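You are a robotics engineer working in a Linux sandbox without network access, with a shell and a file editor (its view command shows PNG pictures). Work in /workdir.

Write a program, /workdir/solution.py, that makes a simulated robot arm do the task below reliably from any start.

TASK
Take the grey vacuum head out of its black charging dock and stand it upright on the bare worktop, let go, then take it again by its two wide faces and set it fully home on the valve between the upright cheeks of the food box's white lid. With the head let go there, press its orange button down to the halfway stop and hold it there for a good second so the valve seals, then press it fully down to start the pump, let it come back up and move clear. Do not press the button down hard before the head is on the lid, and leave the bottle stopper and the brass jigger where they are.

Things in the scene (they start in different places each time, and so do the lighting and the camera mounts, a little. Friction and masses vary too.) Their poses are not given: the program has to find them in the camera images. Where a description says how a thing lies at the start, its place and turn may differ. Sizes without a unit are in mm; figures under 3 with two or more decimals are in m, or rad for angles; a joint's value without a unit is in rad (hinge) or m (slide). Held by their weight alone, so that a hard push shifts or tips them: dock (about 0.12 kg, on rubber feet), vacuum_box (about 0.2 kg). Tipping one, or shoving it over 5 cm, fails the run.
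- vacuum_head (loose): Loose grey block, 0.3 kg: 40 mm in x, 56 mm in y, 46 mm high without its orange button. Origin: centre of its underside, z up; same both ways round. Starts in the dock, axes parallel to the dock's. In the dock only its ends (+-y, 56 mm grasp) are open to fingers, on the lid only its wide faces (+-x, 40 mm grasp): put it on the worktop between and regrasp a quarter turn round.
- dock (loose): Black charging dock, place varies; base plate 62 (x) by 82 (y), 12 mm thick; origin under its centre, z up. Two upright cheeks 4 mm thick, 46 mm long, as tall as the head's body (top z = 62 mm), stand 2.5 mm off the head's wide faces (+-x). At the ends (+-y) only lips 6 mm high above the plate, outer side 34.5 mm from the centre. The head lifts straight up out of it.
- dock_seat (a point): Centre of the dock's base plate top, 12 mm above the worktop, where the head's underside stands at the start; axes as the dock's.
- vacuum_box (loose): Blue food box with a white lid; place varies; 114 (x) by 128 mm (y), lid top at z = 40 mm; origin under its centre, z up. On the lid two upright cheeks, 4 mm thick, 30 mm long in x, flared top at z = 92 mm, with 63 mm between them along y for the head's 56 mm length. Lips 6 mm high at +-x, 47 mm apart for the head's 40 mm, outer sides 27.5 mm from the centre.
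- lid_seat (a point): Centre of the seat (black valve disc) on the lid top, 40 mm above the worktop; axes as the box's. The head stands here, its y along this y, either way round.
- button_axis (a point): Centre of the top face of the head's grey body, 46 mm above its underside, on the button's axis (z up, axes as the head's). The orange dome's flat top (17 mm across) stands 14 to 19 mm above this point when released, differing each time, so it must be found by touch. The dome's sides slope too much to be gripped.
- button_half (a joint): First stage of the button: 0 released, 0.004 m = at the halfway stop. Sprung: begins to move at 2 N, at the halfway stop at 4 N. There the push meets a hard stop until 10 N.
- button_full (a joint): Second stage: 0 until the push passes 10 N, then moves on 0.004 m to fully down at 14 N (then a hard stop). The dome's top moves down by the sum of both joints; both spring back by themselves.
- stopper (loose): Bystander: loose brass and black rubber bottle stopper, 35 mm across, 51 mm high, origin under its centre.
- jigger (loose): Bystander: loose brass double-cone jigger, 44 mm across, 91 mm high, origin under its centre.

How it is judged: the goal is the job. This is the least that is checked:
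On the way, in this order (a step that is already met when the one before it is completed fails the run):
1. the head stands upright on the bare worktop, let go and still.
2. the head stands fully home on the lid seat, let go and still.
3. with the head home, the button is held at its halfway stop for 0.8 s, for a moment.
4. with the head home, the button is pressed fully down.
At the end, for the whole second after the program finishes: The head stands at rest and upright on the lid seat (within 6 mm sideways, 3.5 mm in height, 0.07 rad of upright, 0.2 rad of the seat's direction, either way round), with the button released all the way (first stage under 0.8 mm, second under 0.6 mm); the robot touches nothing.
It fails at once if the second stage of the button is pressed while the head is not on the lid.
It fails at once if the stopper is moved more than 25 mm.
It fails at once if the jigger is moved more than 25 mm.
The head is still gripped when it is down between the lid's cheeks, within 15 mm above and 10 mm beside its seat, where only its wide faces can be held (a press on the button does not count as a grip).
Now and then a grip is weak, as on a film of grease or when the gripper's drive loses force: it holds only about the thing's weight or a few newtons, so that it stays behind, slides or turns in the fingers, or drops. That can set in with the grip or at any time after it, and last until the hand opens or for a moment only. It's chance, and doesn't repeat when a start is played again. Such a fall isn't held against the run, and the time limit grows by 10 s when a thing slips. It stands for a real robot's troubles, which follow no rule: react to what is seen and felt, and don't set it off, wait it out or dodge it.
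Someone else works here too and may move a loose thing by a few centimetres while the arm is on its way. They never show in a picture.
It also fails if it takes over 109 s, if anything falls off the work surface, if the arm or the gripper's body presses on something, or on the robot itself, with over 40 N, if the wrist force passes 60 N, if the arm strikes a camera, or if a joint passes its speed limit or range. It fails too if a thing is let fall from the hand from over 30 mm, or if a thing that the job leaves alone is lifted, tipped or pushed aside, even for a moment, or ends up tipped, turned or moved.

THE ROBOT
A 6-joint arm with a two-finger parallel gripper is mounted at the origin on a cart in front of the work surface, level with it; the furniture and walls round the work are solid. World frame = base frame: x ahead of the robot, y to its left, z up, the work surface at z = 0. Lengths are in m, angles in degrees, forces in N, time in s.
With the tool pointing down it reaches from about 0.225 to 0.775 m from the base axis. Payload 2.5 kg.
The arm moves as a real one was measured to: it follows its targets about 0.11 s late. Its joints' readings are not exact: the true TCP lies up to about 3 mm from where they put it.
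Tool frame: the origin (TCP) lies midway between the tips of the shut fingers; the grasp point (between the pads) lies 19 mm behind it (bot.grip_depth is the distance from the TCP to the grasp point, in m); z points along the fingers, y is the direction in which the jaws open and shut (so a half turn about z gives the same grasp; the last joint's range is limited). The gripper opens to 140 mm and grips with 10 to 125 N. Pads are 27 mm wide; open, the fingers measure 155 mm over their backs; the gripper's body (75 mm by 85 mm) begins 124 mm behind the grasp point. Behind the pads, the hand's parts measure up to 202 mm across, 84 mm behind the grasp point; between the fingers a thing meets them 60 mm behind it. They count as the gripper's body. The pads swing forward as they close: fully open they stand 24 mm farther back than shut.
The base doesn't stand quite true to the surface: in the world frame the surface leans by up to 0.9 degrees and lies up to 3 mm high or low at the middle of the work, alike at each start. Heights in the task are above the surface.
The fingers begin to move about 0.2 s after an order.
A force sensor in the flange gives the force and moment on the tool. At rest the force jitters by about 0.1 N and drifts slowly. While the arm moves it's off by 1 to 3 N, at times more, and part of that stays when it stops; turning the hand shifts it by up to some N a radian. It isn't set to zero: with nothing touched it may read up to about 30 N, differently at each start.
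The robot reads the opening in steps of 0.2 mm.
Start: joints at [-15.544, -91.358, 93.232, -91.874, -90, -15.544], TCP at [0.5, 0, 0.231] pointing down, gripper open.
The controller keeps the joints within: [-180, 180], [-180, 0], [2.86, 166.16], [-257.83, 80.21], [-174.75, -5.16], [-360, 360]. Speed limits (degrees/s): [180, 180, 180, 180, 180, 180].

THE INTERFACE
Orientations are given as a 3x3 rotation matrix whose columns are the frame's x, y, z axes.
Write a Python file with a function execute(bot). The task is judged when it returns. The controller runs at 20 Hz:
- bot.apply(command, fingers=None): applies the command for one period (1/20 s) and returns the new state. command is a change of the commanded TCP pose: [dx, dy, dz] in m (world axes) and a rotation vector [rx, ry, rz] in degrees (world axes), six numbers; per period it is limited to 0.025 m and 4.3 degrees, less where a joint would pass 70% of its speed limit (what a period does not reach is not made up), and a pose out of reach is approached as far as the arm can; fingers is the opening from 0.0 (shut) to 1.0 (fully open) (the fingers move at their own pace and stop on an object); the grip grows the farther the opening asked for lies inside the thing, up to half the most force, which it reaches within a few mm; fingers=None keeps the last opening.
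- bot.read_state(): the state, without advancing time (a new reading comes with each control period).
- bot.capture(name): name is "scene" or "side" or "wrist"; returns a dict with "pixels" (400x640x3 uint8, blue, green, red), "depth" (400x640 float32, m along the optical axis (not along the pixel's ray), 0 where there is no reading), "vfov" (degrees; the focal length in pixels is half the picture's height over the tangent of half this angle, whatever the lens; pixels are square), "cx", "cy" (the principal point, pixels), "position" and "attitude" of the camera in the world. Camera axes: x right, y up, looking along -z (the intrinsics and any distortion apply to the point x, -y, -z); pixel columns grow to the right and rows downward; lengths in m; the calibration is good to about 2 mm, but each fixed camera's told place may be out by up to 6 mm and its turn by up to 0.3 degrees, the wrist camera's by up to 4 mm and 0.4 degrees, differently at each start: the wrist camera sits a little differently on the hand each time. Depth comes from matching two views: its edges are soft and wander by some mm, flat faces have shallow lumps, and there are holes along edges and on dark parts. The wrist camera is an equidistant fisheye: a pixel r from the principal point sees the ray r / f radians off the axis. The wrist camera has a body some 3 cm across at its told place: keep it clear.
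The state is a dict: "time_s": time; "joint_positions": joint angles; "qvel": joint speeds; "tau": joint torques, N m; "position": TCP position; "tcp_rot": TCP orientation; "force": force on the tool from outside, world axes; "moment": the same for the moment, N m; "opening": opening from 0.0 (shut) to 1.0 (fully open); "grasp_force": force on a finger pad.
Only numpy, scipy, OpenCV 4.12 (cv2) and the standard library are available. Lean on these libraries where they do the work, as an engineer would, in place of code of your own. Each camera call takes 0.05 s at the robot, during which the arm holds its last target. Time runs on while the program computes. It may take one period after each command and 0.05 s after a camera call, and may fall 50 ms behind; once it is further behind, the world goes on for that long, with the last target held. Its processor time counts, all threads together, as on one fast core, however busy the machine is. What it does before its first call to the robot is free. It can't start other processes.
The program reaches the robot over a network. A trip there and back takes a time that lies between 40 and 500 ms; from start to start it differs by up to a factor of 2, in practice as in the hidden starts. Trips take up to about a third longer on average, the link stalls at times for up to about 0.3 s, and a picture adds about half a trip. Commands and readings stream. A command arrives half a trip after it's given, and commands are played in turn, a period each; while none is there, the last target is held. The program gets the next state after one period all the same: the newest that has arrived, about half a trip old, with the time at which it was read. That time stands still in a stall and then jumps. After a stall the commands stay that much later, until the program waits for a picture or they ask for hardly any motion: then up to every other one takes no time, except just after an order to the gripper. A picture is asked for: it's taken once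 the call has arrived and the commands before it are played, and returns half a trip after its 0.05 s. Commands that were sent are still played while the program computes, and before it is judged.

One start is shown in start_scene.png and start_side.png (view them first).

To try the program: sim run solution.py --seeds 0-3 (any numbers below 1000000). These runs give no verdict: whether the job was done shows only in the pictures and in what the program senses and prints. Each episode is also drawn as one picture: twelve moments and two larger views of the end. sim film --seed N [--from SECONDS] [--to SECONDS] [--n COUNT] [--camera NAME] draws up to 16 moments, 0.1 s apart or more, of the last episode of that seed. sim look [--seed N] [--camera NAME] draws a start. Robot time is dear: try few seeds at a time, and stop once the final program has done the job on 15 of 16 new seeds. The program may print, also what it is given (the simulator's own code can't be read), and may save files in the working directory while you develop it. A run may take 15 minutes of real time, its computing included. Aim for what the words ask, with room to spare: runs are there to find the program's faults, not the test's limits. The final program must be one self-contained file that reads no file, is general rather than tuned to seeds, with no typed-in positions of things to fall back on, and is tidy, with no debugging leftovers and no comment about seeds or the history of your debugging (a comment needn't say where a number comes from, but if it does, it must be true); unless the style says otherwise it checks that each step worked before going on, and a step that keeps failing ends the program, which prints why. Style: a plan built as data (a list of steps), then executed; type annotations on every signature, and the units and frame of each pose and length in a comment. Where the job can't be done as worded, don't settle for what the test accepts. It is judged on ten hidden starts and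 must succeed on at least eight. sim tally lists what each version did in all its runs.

View /workdir/start_scene.png

View /workdir/start_side.png

```bash
cd /workdir; ls -la; sim --help; sim run --help; sim look --help; sim film --help; nproc; python3 -V
```

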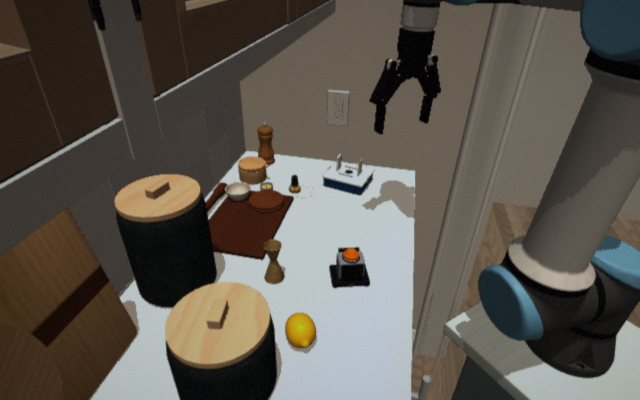

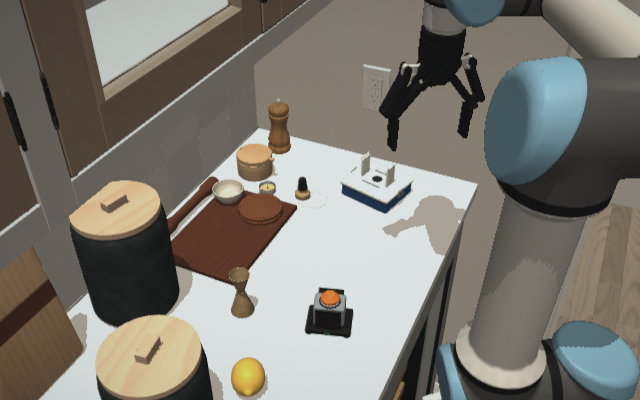

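```text
total 660
drwxr-xr-x  3 agent agent   4096 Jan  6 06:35 .
drwxr-xr-x 23 root  root    4096 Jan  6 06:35 ..
drwxr-xr-x  2 agent agent   4096 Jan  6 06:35 pics
-rw-r--r--  1 agent agent 380373 Jan  1  1970 start_scene.png
-rw-r--r--  1 agent agent 278877 Jan  1  1970 start_side.png
usage: sim [-h] {run,look,film,tally} ...

positional arguments:
  {run,look,film,tally}

options:
  -h, --help            show this help message and exit
usage: sim run [-h] [--seeds SEEDS] [--film] program

positional arguments:
  program

options:
  -h, --help     show this help message and exit
  --seeds SEEDS
  --film
usage: sim look [-h] [--seed SEED] [--camera CAMERA]

options:
  -h, --help       show this help message and exit
  --seed SEED
  --camera CAMERA
usage: sim film [-h] [--seed SEED] [--from START] [--to STOP] [--n N]
                [--camera CAMERA]

options:
  -h, --help       show this help message and exit
  --seed SEED
  --from START
  --to STOP
  --n N
  --camera CAMERA
4
Python 3.13.15
```

```bash
cd /workdir; for s in 1 2 3 4 5 6; do sim look --seed $s --camera side; done; sim look --seed 1 --camera wrist; sim look --seed 1; ls pics; sim tally; python3 -c "import matplotlib; print('mpl')"
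```

```text
picture: /workdir/pics/look_1.png
picture: /workdir/pics/look_2.png
picture: /workdir/pics/look_3.png
picture: /workdir/pics/look_4.png
picture: /workdir/pics/look_5.png
picture: /workdir/pics/look_6.png
picture: /workdir/pics/look_7.png
picture: /workdir/pics/look_8.png
look_1.png
look_2.png
look_3.png
look_4.png
look_5.png
look_6.png
look_7.png
look_8.png
no runs yet
Traceback (most recent call last):
  File "<string>", line 1, in <module>
    import matplotlib; print('mpl')
    ^^^^^^^^^^^^^^^^^
ModuleNotFoundError: No module named 'matplotlib'
```

```bash
cd /workdir; python3 -c "
import cv2,numpy as np
I=[cv2.imread(f'pics/look_{i}.png') for i in range(1,9)]
print([i.shape for i in I])
cv2.imwrite('m.png',np.vstack([np.hstack(I[i:i+2]) for i in (0,2,4,6)]))"
```

View /workdir/m.png

```text
[(400, 640, 3), (400, 640, 3), (400, 640, 3), (400, 640, 3), (400, 640, 3), (400, 640, 3), (400, 640, 3), (400, 640, 3)]
```

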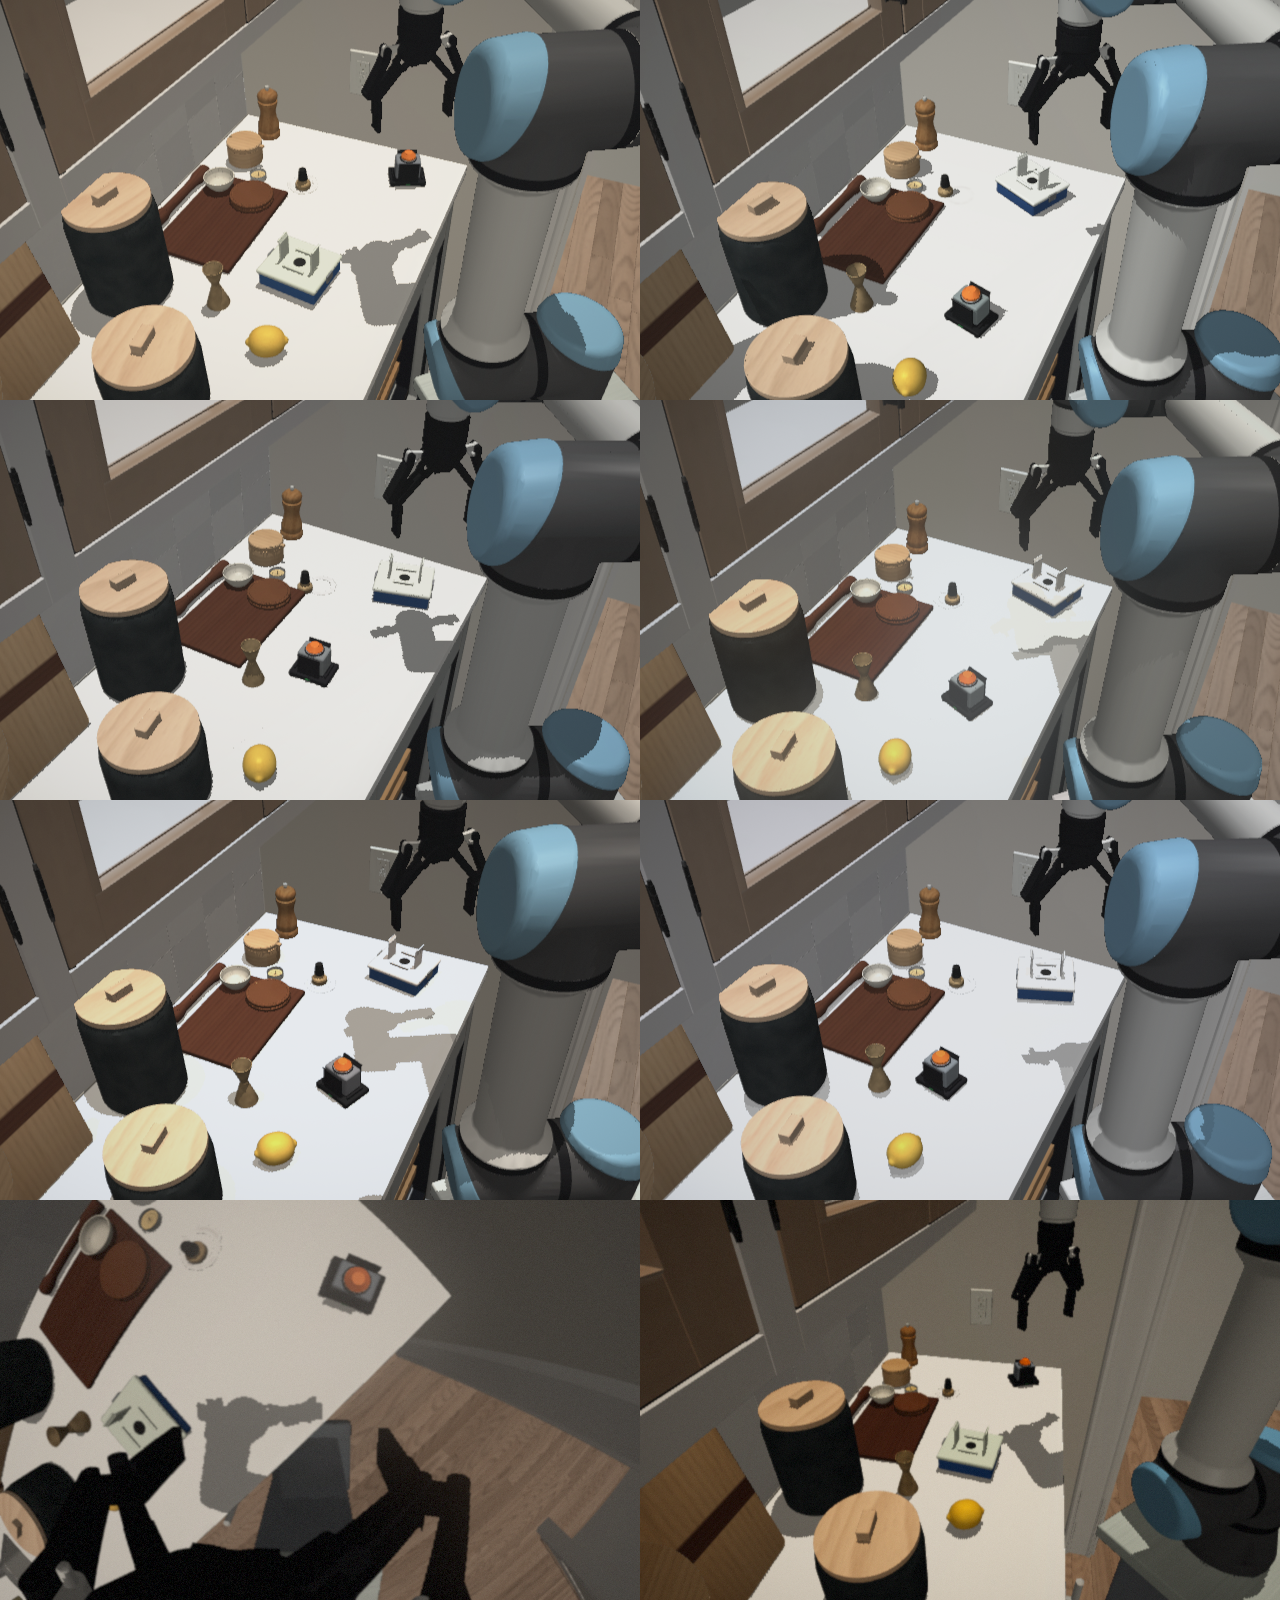

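```bash
cd /workdir; mkdir -p data; cat > probe0.py <<'E'
import pickle, numpy as np, time, os
def execute(bot):
    out={}
    s=bot.read_state(); print(s, bot.grip_depth)
    out['s']=s
    for n in ('scene','side','wrist'):
        c=bot.capture(n); out[n]=c
        print(n,{k:v for k,v in c.items() if k not in('pixels','depth')}, bot.read_state()['time_s'])
    pickle.dump(out,open(f'data/p0_{time.time_ns()}.pkl','wb'))
E
sim run probe0.py --seeds 1-4; ls data
```

```text
seed 1: ran (2.15 s)
  peaks (forces smoothed over 0.04 s; joint_speed as a share of its limit): {'wrist_N': 0.02, 'joint_speed': 0.0}
  printed:
    {'time_s': 0.0, 'joint_positions': array([-15.5441158 , -91.35812043,  93.23169242, -91.87378245,
           -90.00021046, -15.5441158 ]), 'qvel': array([-0.003032  ,  0.01699561, -0.03993864, -0.01699527,  0.04117477,
            0.03684501]), 'tau': array([-1.38188146e-02, -2.28496323e+01, -2.36560824e+01, -2.65767691e+00,
            2.52381663e-02,  3.69702246e-02]), 'position': array([5.00008455e-01, 6.58224662e-06, 2.31198861e-01]), 'tcp_rot': array([[ 1.00000000e+00, -1.25245104e-11,  2.55450898e-06],
           [-9.70070034e-13, -1.00000000e+00, -4.52320189e-06],
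           [ 2.55450898e-06,  4.52320189e-06, -1.00000000e+00]]), 'force': array([ 1.23629277, -9.21931057, -4.00857503]), 'moment': array([-0.02167793,  0.06160959, -0.13854297]), 'grasp_force': 0.0, 'opening': 0.9995571428571428} 0.0188
    scene {'vfov': 54.09014880146057, 'cx': 319.6225529308266, 'cy': 198.9887912024585, 'position': array([-0.12417928,  0.64573908,  0.60538447]), 'attitude': array([[-0.54785396,  0.44990458, -0.70529561],
           [-0.83644486, -0.3093995 ,  0.45236263],
           [-0.01469809,  0.83776955,  0.54582612]])} 0.2
    side {'vfov': 34.14196845199223, 'cx': 324.5980177209927, 'cy': 207.02205686249906, 'position': array([-0.4131641 ,  0.52711781,  0.906183  ]), 'attitude': array([[-0.37180457,  0.58660938, -0.71947953],
           [-0.92820069, -0.24686841,  0.27838726],
           [-0.01431218,  0.77132705,  0.63627804]])} 0.4333
    wrist {'vfov': 65.70646984690485, 'cx': 315.85725810408354, 'cy': 200.70350045215258, 'position': array([ 0.57788265, -0.02437494,  0.4562083 ]), 'attitude': array([[-1.67923705e-05,  9.72707056e-01,  2.32036596e-01],
           [-9.99999951e-01,  5.58539421e-05, -3.06511535e-04],
           [-3.11106091e-04, -2.32036590e-01,  9.72707008e-01]])} 0.775
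seed 2: ran (2.23 s)
  peaks (forces smoothed over 0.04 s; joint_speed as a share of its limit): {'wrist_N': 0.02, 'joint_speed': 0.0}
  printed:
    {'time_s': 0.0, 'joint_positions': array([-15.54342825, -91.35812043,  93.23237997, -91.87378245,
           -90.00021046, -15.5441158 ]), 'qvel': array([-0.00907527, -0.0132611 ,  0.0322613 ,  0.00250654,  0.0176931 ,
           -0.04107324]), 'tau': array([-2.22825814e-02, -2.28846158e+01, -2.36772760e+01, -2.66436196e+00,
           -1.50166605e-02, -2.85760370e-02]), 'position': array([5.00004331e-01, 1.37293121e-05, 2.31192960e-01]), 'tcp_rot': array([[ 1.00000000e+00,  1.20000212e-05, -9.00656817e-06],
           [ 1.20000094e-05, -1.00000000e+00, -1.30754686e-06],
           [-9.00658386e-06,  1.30743878e-06, -1.00000000e+00]]), 'force': array([ -0.38605387,  -3.20490441, -13.40669277]), 'moment': array([ 2.30194394e-01, -2.41984957e-02,  3.97368658e-05]), 'grasp_force': 0.0, 'opening': 0.9995571428571428} 0.0188
    scene {'vfov': 54.09014880146057, 'cx': 319.6225529308266, 'cy': 198.9887912024585, 'position': array([-0.14506742,  0.6270228 ,  0.61101757]), 'attitude': array([[-0.55799733,  0.45335926, -0.69505709],
           [-0.82979422, -0.31388494,  0.46143017],
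           [-0.00897431,  0.83423116,  0.55134185]])} 0.2583
    side {'vfov': 34.14196845199223, 'cx': 324.5980177209927, 'cy': 207.02205686249906, 'position': array([-0.40804083,  0.52209187,  0.90128861]), 'attitude': array([[-0.33883238,  0.57634635, -0.74365147],
           [-0.94038554, -0.23220702,  0.2485054 ],
           [-0.02945591,  0.78352076,  0.62066703]])} 0.55
    wrist {'vfov': 65.70646984690485, 'cx': 315.85725810408354, 'cy': 200.70350045215258, 'position': array([ 0.57788173, -0.02437973,  0.45621087]), 'attitude': array([[-1.70385869e-05,  9.72707059e-01,  2.32036584e-01],
           [-9.99999951e-01,  5.56261851e-05, -3.06617896e-04],
           [-3.11156701e-04, -2.32036578e-01,  9.72707011e-01]])} 0.85
seed 3: ran (2.13 s)
  peaks (forces smoothed over 0.04 s; joint_speed as a share of its limit): {'wrist_N': 0.02, 'joint_speed': 0.0}
  printed:
    {'time_s': 0.0, 'joint_positions': array([-15.5441158 , -91.35812043,  93.23169242, -91.87378245,
           -89.99952291, -15.5441158 ]), 'qvel': array([-0.01705609,  0.03266606,  0.00674755,  0.01215324, -0.02124451,
           -0.02969285]), 'tau': array([-5.54995508e-02, -2.29433917e+01, -2.36862171e+01, -2.61983669e+00,
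            3.71136239e-03, -5.67930198e-03]), 'position': array([5.00009561e-01, 1.05577134e-05, 2.31198861e-01]), 'tcp_rot': array([[ 1.00000000e+00,  3.55972185e-11,  5.77027209e-06],
           [-5.01339127e-12, -1.00000000e+00,  7.03789095e-06],
           [ 5.77027209e-06, -7.03789095e-06, -1.00000000e+00]]), 'force': array([4.49296391, 0.2386376 , 0.92098463]), 'moment': array([-0.00341418, -0.06413606,  0.01356483]), 'grasp_force': 0.0, 'opening': 0.9995571428571428} 0.0188
    scene {'vfov': 54.09014880146057, 'cx': 319.6225529308266, 'cy': 198.9887912024585, 'position': array([-0.13555355,  0.6386753 ,  0.61543105]), 'attitude': array([[-0.53722496,  0.46648437, -0.70269601],
           [-0.84336604, -0.28614175,  0.45481493],
           [ 0.01109339,  0.83696788,  0.54713957]])} 0.2
    side {'vfov': 34.14196845199223, 'cx': 324.5980177209927, 'cy': 207.02205686249906, 'position': array([-0.43105744,  0.51965374,  0.89776417]), 'attitude': array([[-0.30423928,  0.59827845, -0.74128359],
           [-0.95242496, -0.17631317,  0.24859679],
           [ 0.01803204,  0.7816499 ,  0.62345672]])} 0.4417
    wrist {'vfov': 65.70646984690485, 'cx': 315.85725810408354, 'cy': 200.70350045215258, 'position': array([ 0.57788145, -0.02437304,  0.45620741]), 'attitude': array([[-1.69071115e-05,  9.72707062e-01,  2.32036575e-01],
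           [-9.99999951e-01,  5.57583898e-05, -3.06605500e-04],
           [-3.11175321e-04, -2.32036569e-01,  9.72707013e-01]])} 0.7583
seed 4: ran (2.22 s)
  peaks (forces smoothed over 0.04 s; joint_speed as a share of its limit): {'wrist_N': 0.02, 'joint_speed': 0.0}
  printed:
    {'time_s': 0.0, 'joint_positions': array([-15.5441158 , -91.35812043,  93.23169242, -91.8730949 ,
           -90.00021046, -15.5441158 ]), 'qvel': array([ 0.00095017,  0.01992845, -0.01234003, -0.03660989, -0.03403822,
            0.00608809]), 'tau': array([-2.92039062e-02, -2.29154089e+01, -2.36863948e+01, -2.64862347e+00,
           -5.05095327e-02, -2.17057081e-02]), 'position': array([5.00004479e-01, 7.68803897e-06, 2.31197661e-01]), 'tcp_rot': array([[ 1.00000000e+00,  2.11797165e-11, -9.00658386e-06],
           [ 9.40412603e-12, -1.00000000e+00, -1.30743878e-06],
           [-9.00658386e-06,  1.30743878e-06, -1.00000000e+00]]), 'force': array([-11.47309637,  -1.19310543,  -3.33621114]), 'moment': array([-0.01344933,  0.3160169 , -0.05687843]), 'grasp_force': 0.0, 'opening': 0.9995571428571428} 0.0188
    scene {'vfov': 54.09014880146057, 'cx': 319.6225529308266, 'cy': 198.9887912024585, 'position': array([-0.12916929,  0.64942216,  0.62701569]), 'attitude': array([[-0.56297158,  0.46089734, -0.68602962],
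           [-0.82647022, -0.31711845,  0.4651697 ],
           [-0.00315717,  0.82886038,  0.55944661]])} 0.2417
    side {'vfov': 34.14196845199223, 'cx': 324.5980177209927, 'cy': 207.02205686249906, 'position': array([-0.42415163,  0.5283854 ,  0.90665298]), 'attitude': array([[-0.33880614,  0.58297019, -0.73848233],
           [-0.94080418, -0.20166399,  0.27243189],
           [ 0.00989438,  0.78706886,  0.61678579]])} 0.5667
    wrist {'vfov': 65.70646984690485, 'cx': 315.85725810408354, 'cy': 200.70350045215258, 'position': array([ 0.57788333, -0.02437538,  0.45620852]), 'attitude': array([[-1.68650829e-05,  9.72707046e-01,  2.32036641e-01],
           [-9.99999951e-01,  5.58102185e-05, -3.06641548e-04],
           [-3.11222410e-04, -2.32036635e-01,  9.72706998e-01]])} 0.8417
4 run
p0_1799217427474506992.pkl
p0_1799217427611260727.pkl
p0_1799217427627457626.pkl
p0_1799217428306139715.pkl
```

```bash
cd /workdir; cat > viz.py <<'E'
import pickle, numpy as np, cv2, glob
def cloud(c,fish):
    h,w=c['depth'].shape; f=h/2/np.tan(np.radians(c['vfov'])/2)
    u,v=np.meshgrid(np.arange(w),np.arange(h)); x=(u-c['cx'])/f; y=(v-c['cy'])/f
    if fish:
        r=np.hypot(x,y)+1e-9; k=np.tan(np.minimum(r,1.5))/r; x=x*k;y=y*k
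    d=c['depth']; P=np.stack([x*d,-y*d,-d],-1)
    return P@c['attitude'].T+c['position']
def top(c,fish,x0=0.1,x1=0.9,y0=-0.5,y1=0.5,res=0.002):
    P=cloud(c,fish); ok=(c['depth']>0)&(P[...,2]<0.2)&(P[...,2]>-0.05); p=P[ok]; col=c['pixels'][ok]
    o=np.argsort(p[:,2]); p=p[o]; col=col[o]
    H=int((x1-x0)/res);W=int((y1-y0)/res)
    r=((x1-p[:,0])/res).astype(int); q=((y1-p[:,1])/res).astype(int); k=(r>=0)&(r<H)&(q>=0)&(q<W)
    im=np.zeros((H,W,3),np.uint8); im[r[k],q[k]]=col[k]
    z=np.zeros((H,W,3),np.uint8); z[r[k],q[k]]=cv2.applyColorMap(np.clip((p[k,2]+0.015)/0.115*255,0,255).astype(np.uint8)[:,None],cv2.COLORMAP_TURBO)[:,0]
    return im,z
def zimg(c,fish):
    P=cloud(c,fish); z=cv2.applyColorMap(np.clip((P[...,2]+0.015)/0.115*255,0,255).astype(np.uint8),cv2.COLORMAP_TURBO); z[c['depth']==0]=0; return z
E
python3 -c "
from viz import *
d=pickle.load(open(sorted(glob.glob('data/p0*'))[0],'rb'))
cv2.imwrite('m.png',np.hstack([np.vstack(top(d[n],n=='wrist')) for n in ('scene','side','wrist')]))
cv2.imwrite('m2.png',np.vstack([np.hstack([d[n]['pixels'],zimg(d[n],n=='wrist')]) for n in ('scene','side','wrist')]))
"
```

View /workdir/m.png

View /workdir/m2.png

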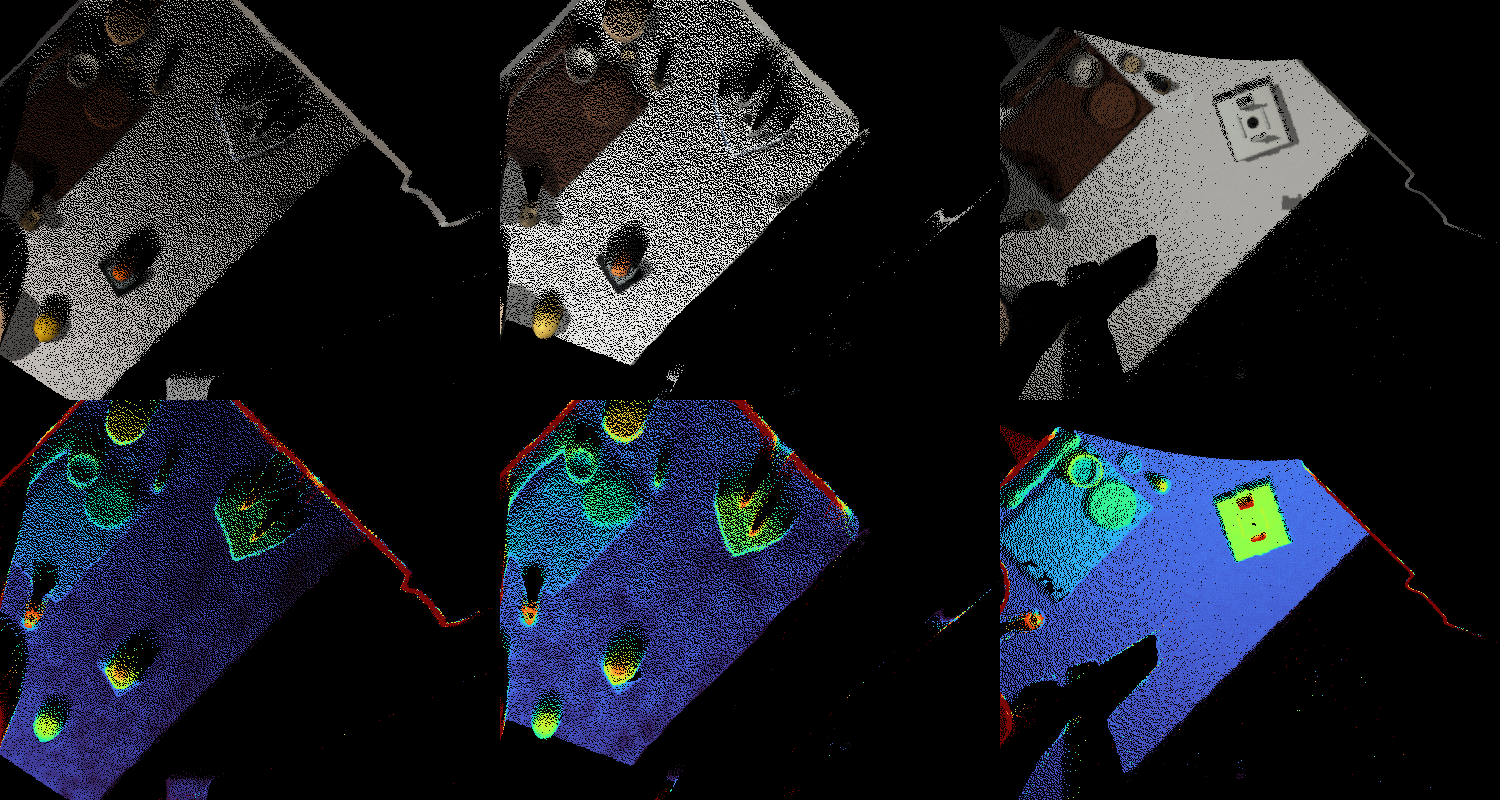

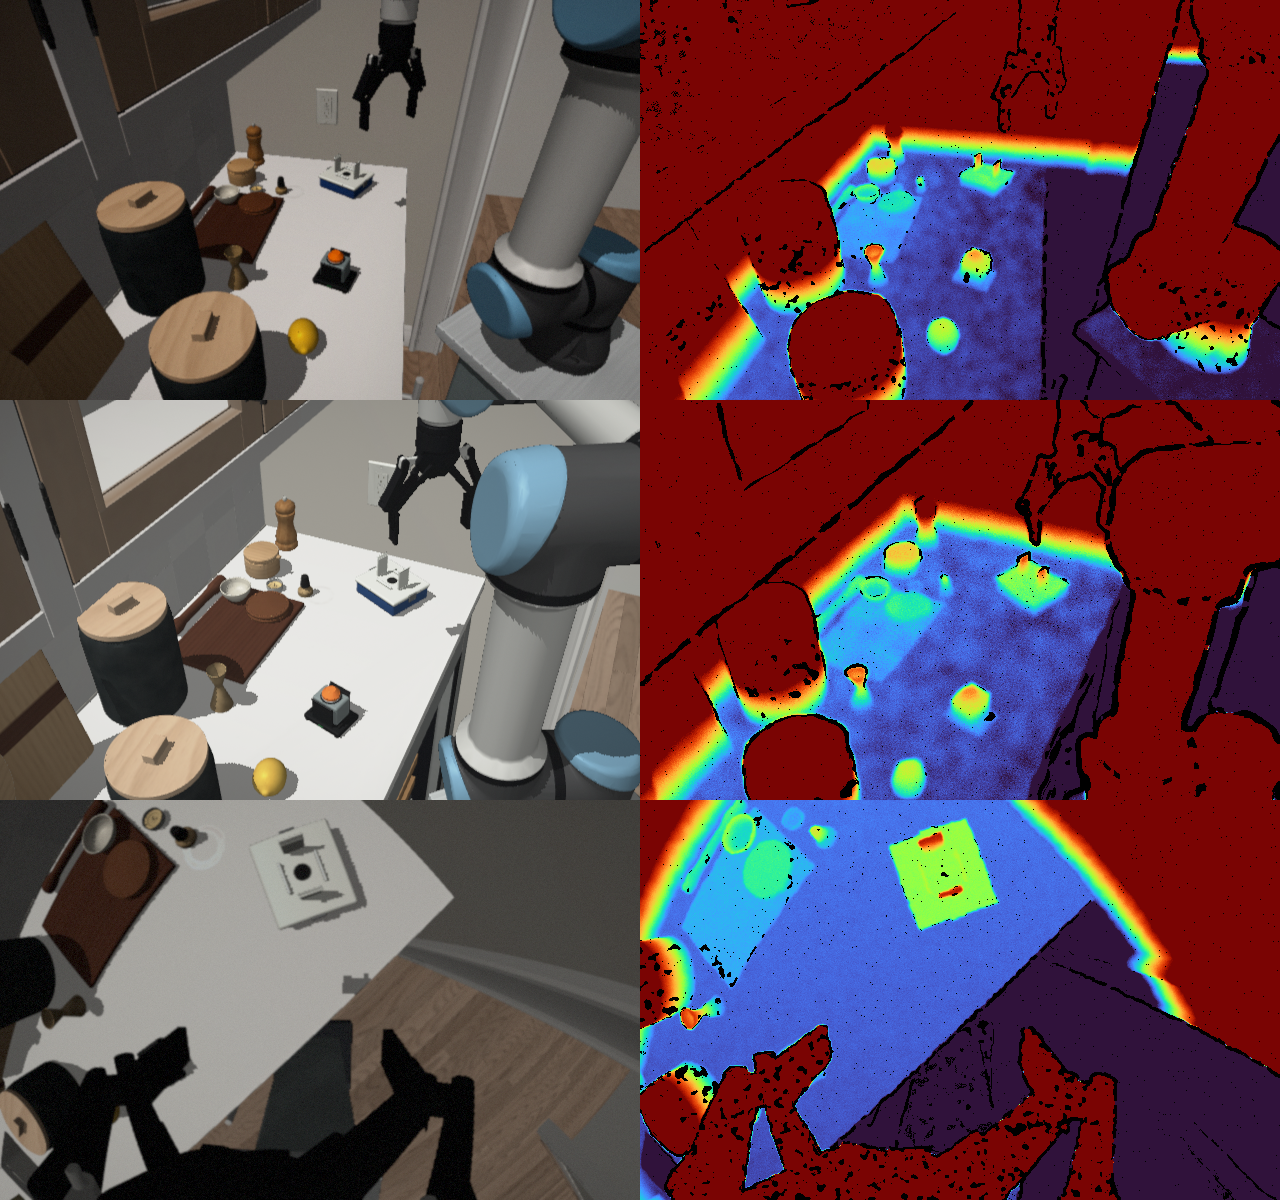

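```bash
cd /workdir; cat > t.py <<'E'
from viz import *
for fn in sorted(glob.glob('data/p0*')):
    d=pickle.load(open(fn,'rb'))
    for n in ('scene','side','wrist'):
        c=d[n]; P=cloud(c,n=='wrist'); hsv=cv2.cvtColor(c['pixels'],cv2.COLOR_BGR2HSV)
        low=(c['depth']>0)&(P[...,2]>-0.02)&(P[...,2]<0.12)
        for nm,m in (('or',(hsv[...,0]<18)&(hsv[...,1]>150)&(hsv[...,2]>70)&(P[...,2]>0.045)),('bl',(hsv[...,0]>98)&(hsv[...,0]<125)&(hsv[...,1]>110)&(hsv[...,2]>25))):
            k,l,st,_=cv2.connectedComponentsWithStats((m&low).astype(np.uint8))
            for i in range(1,k):
                if st[i,4]>15: print(n,nm,st[i,4],np.median(P[l==i],0).round(3),np.median(hsv[l==i],0))
    print()
d=pickle.load(open(sorted(glob.glob('data/p0*'))[0],'rb'))
im=np.zeros((700,700,3),np.uint8)
for n in ('scene','side','wrist'):
    c=d[n];P=cloud(c,n=='wrist')[c['depth']>0]; P=P[(P[:,2]>-0.02)&(P[:,2]<0.8)]; P=P[np.argsort(P[:,2])]
    r=((1.2-P[:,0])/0.002).astype(int);q=((0.9-P[:,1])/0.002).astype(int);k=(r>=0)&(r<700)&(q>=0)&(q<700)
    im[r[k],q[k]]=np.maximum(im[r[k],q[k]]*0,cv2.applyColorMap(np.clip((P[k,2]+.05)/0.7*255,0,255).astype(np.uint8)[:,None],cv2.COLORMAP_TURBO)[:,0])
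for i in range(0,700,50): cv2.line(im,(i,0),(i,700),(70,70,70));cv2.line(im,(0,i),(700,i),(70,70,70))
cv2.imwrite('m.png',im)
E
python3 t.py
```

View /workdir/m.png

```text
scene or 62 [0.922 0.168 0.114] [ 14.  183.5 102.5]
scene or 30 [0.92  0.175 0.093] [ 14.  183.   84.5]
scene or 44 [0.919 0.171 0.055] [ 14.  183.   85.5]
scene or 159 [0.351 0.261 0.061] [ 12. 251. 190.]
scene bl 303 [0.615 0.041 0.007] [109. 198.  69.]
scene bl 40 [0.05  0.189 0.114] [102. 119.  74.]
side or 222 [0.359 0.26  0.064] [ 12.  185.  228.5]
side bl 500 [0.616 0.039 0.013] [108.  151.   97.5]

scene or 187 [0.925 0.164 0.093] [ 14. 188.  80.]
scene or 68 [ 0.642 -0.078  0.058] [ 12.  244.  173.5]
scene or 97 [0.354 0.775 0.075] [ 15. 154.  74.]
scene or 54 [0.354 0.767 0.056] [ 16. 154.  74.]
scene bl 415 [0.407 0.293 0.006] [108. 191.  61.]
side or 92 [ 0.636 -0.081  0.061] [ 11.  188.  200.5]
side bl 43 [0.416 0.185 0.009] [107. 140.  80.]
side bl 508 [0.39  0.284 0.012] [107. 144.  87.]
wrist or 155 [ 0.643 -0.077  0.077] [ 10. 153. 185.]
wrist bl 334 [0.468 0.214 0.018] [108. 148.  54.]

scene or 18 [0.923 0.172 0.102] [ 15.  180.   83.5]
scene or 25 [0.925 0.17  0.053] [ 14. 176.  76.]
scene or 122 [0.446 0.25  0.066] [ 12. 248. 184.]
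scene bl 286 [0.598 0.007 0.014] [109. 194.  47.]
side or 164 [0.448 0.243 0.063] [ 11. 187. 215.]
side bl 463 [0.591 0.002 0.017] [108. 144.  74.]
wrist or 285 [0.449 0.241 0.069] [ 10. 185. 155.]

scene or 24 [0.913 0.173 0.103] [ 14.  156.5  87. ]
scene or 67 [0.916 0.173 0.055] [ 13. 157.  89.]
scene or 124 [0.384 0.228 0.071] [ 10. 199. 194.]
scene bl 20 [ 0.583 -0.043  0.013] [109.5 114.   66. ]
side or 121 [0.388 0.222 0.06 ] [ 10. 154. 220.]
```

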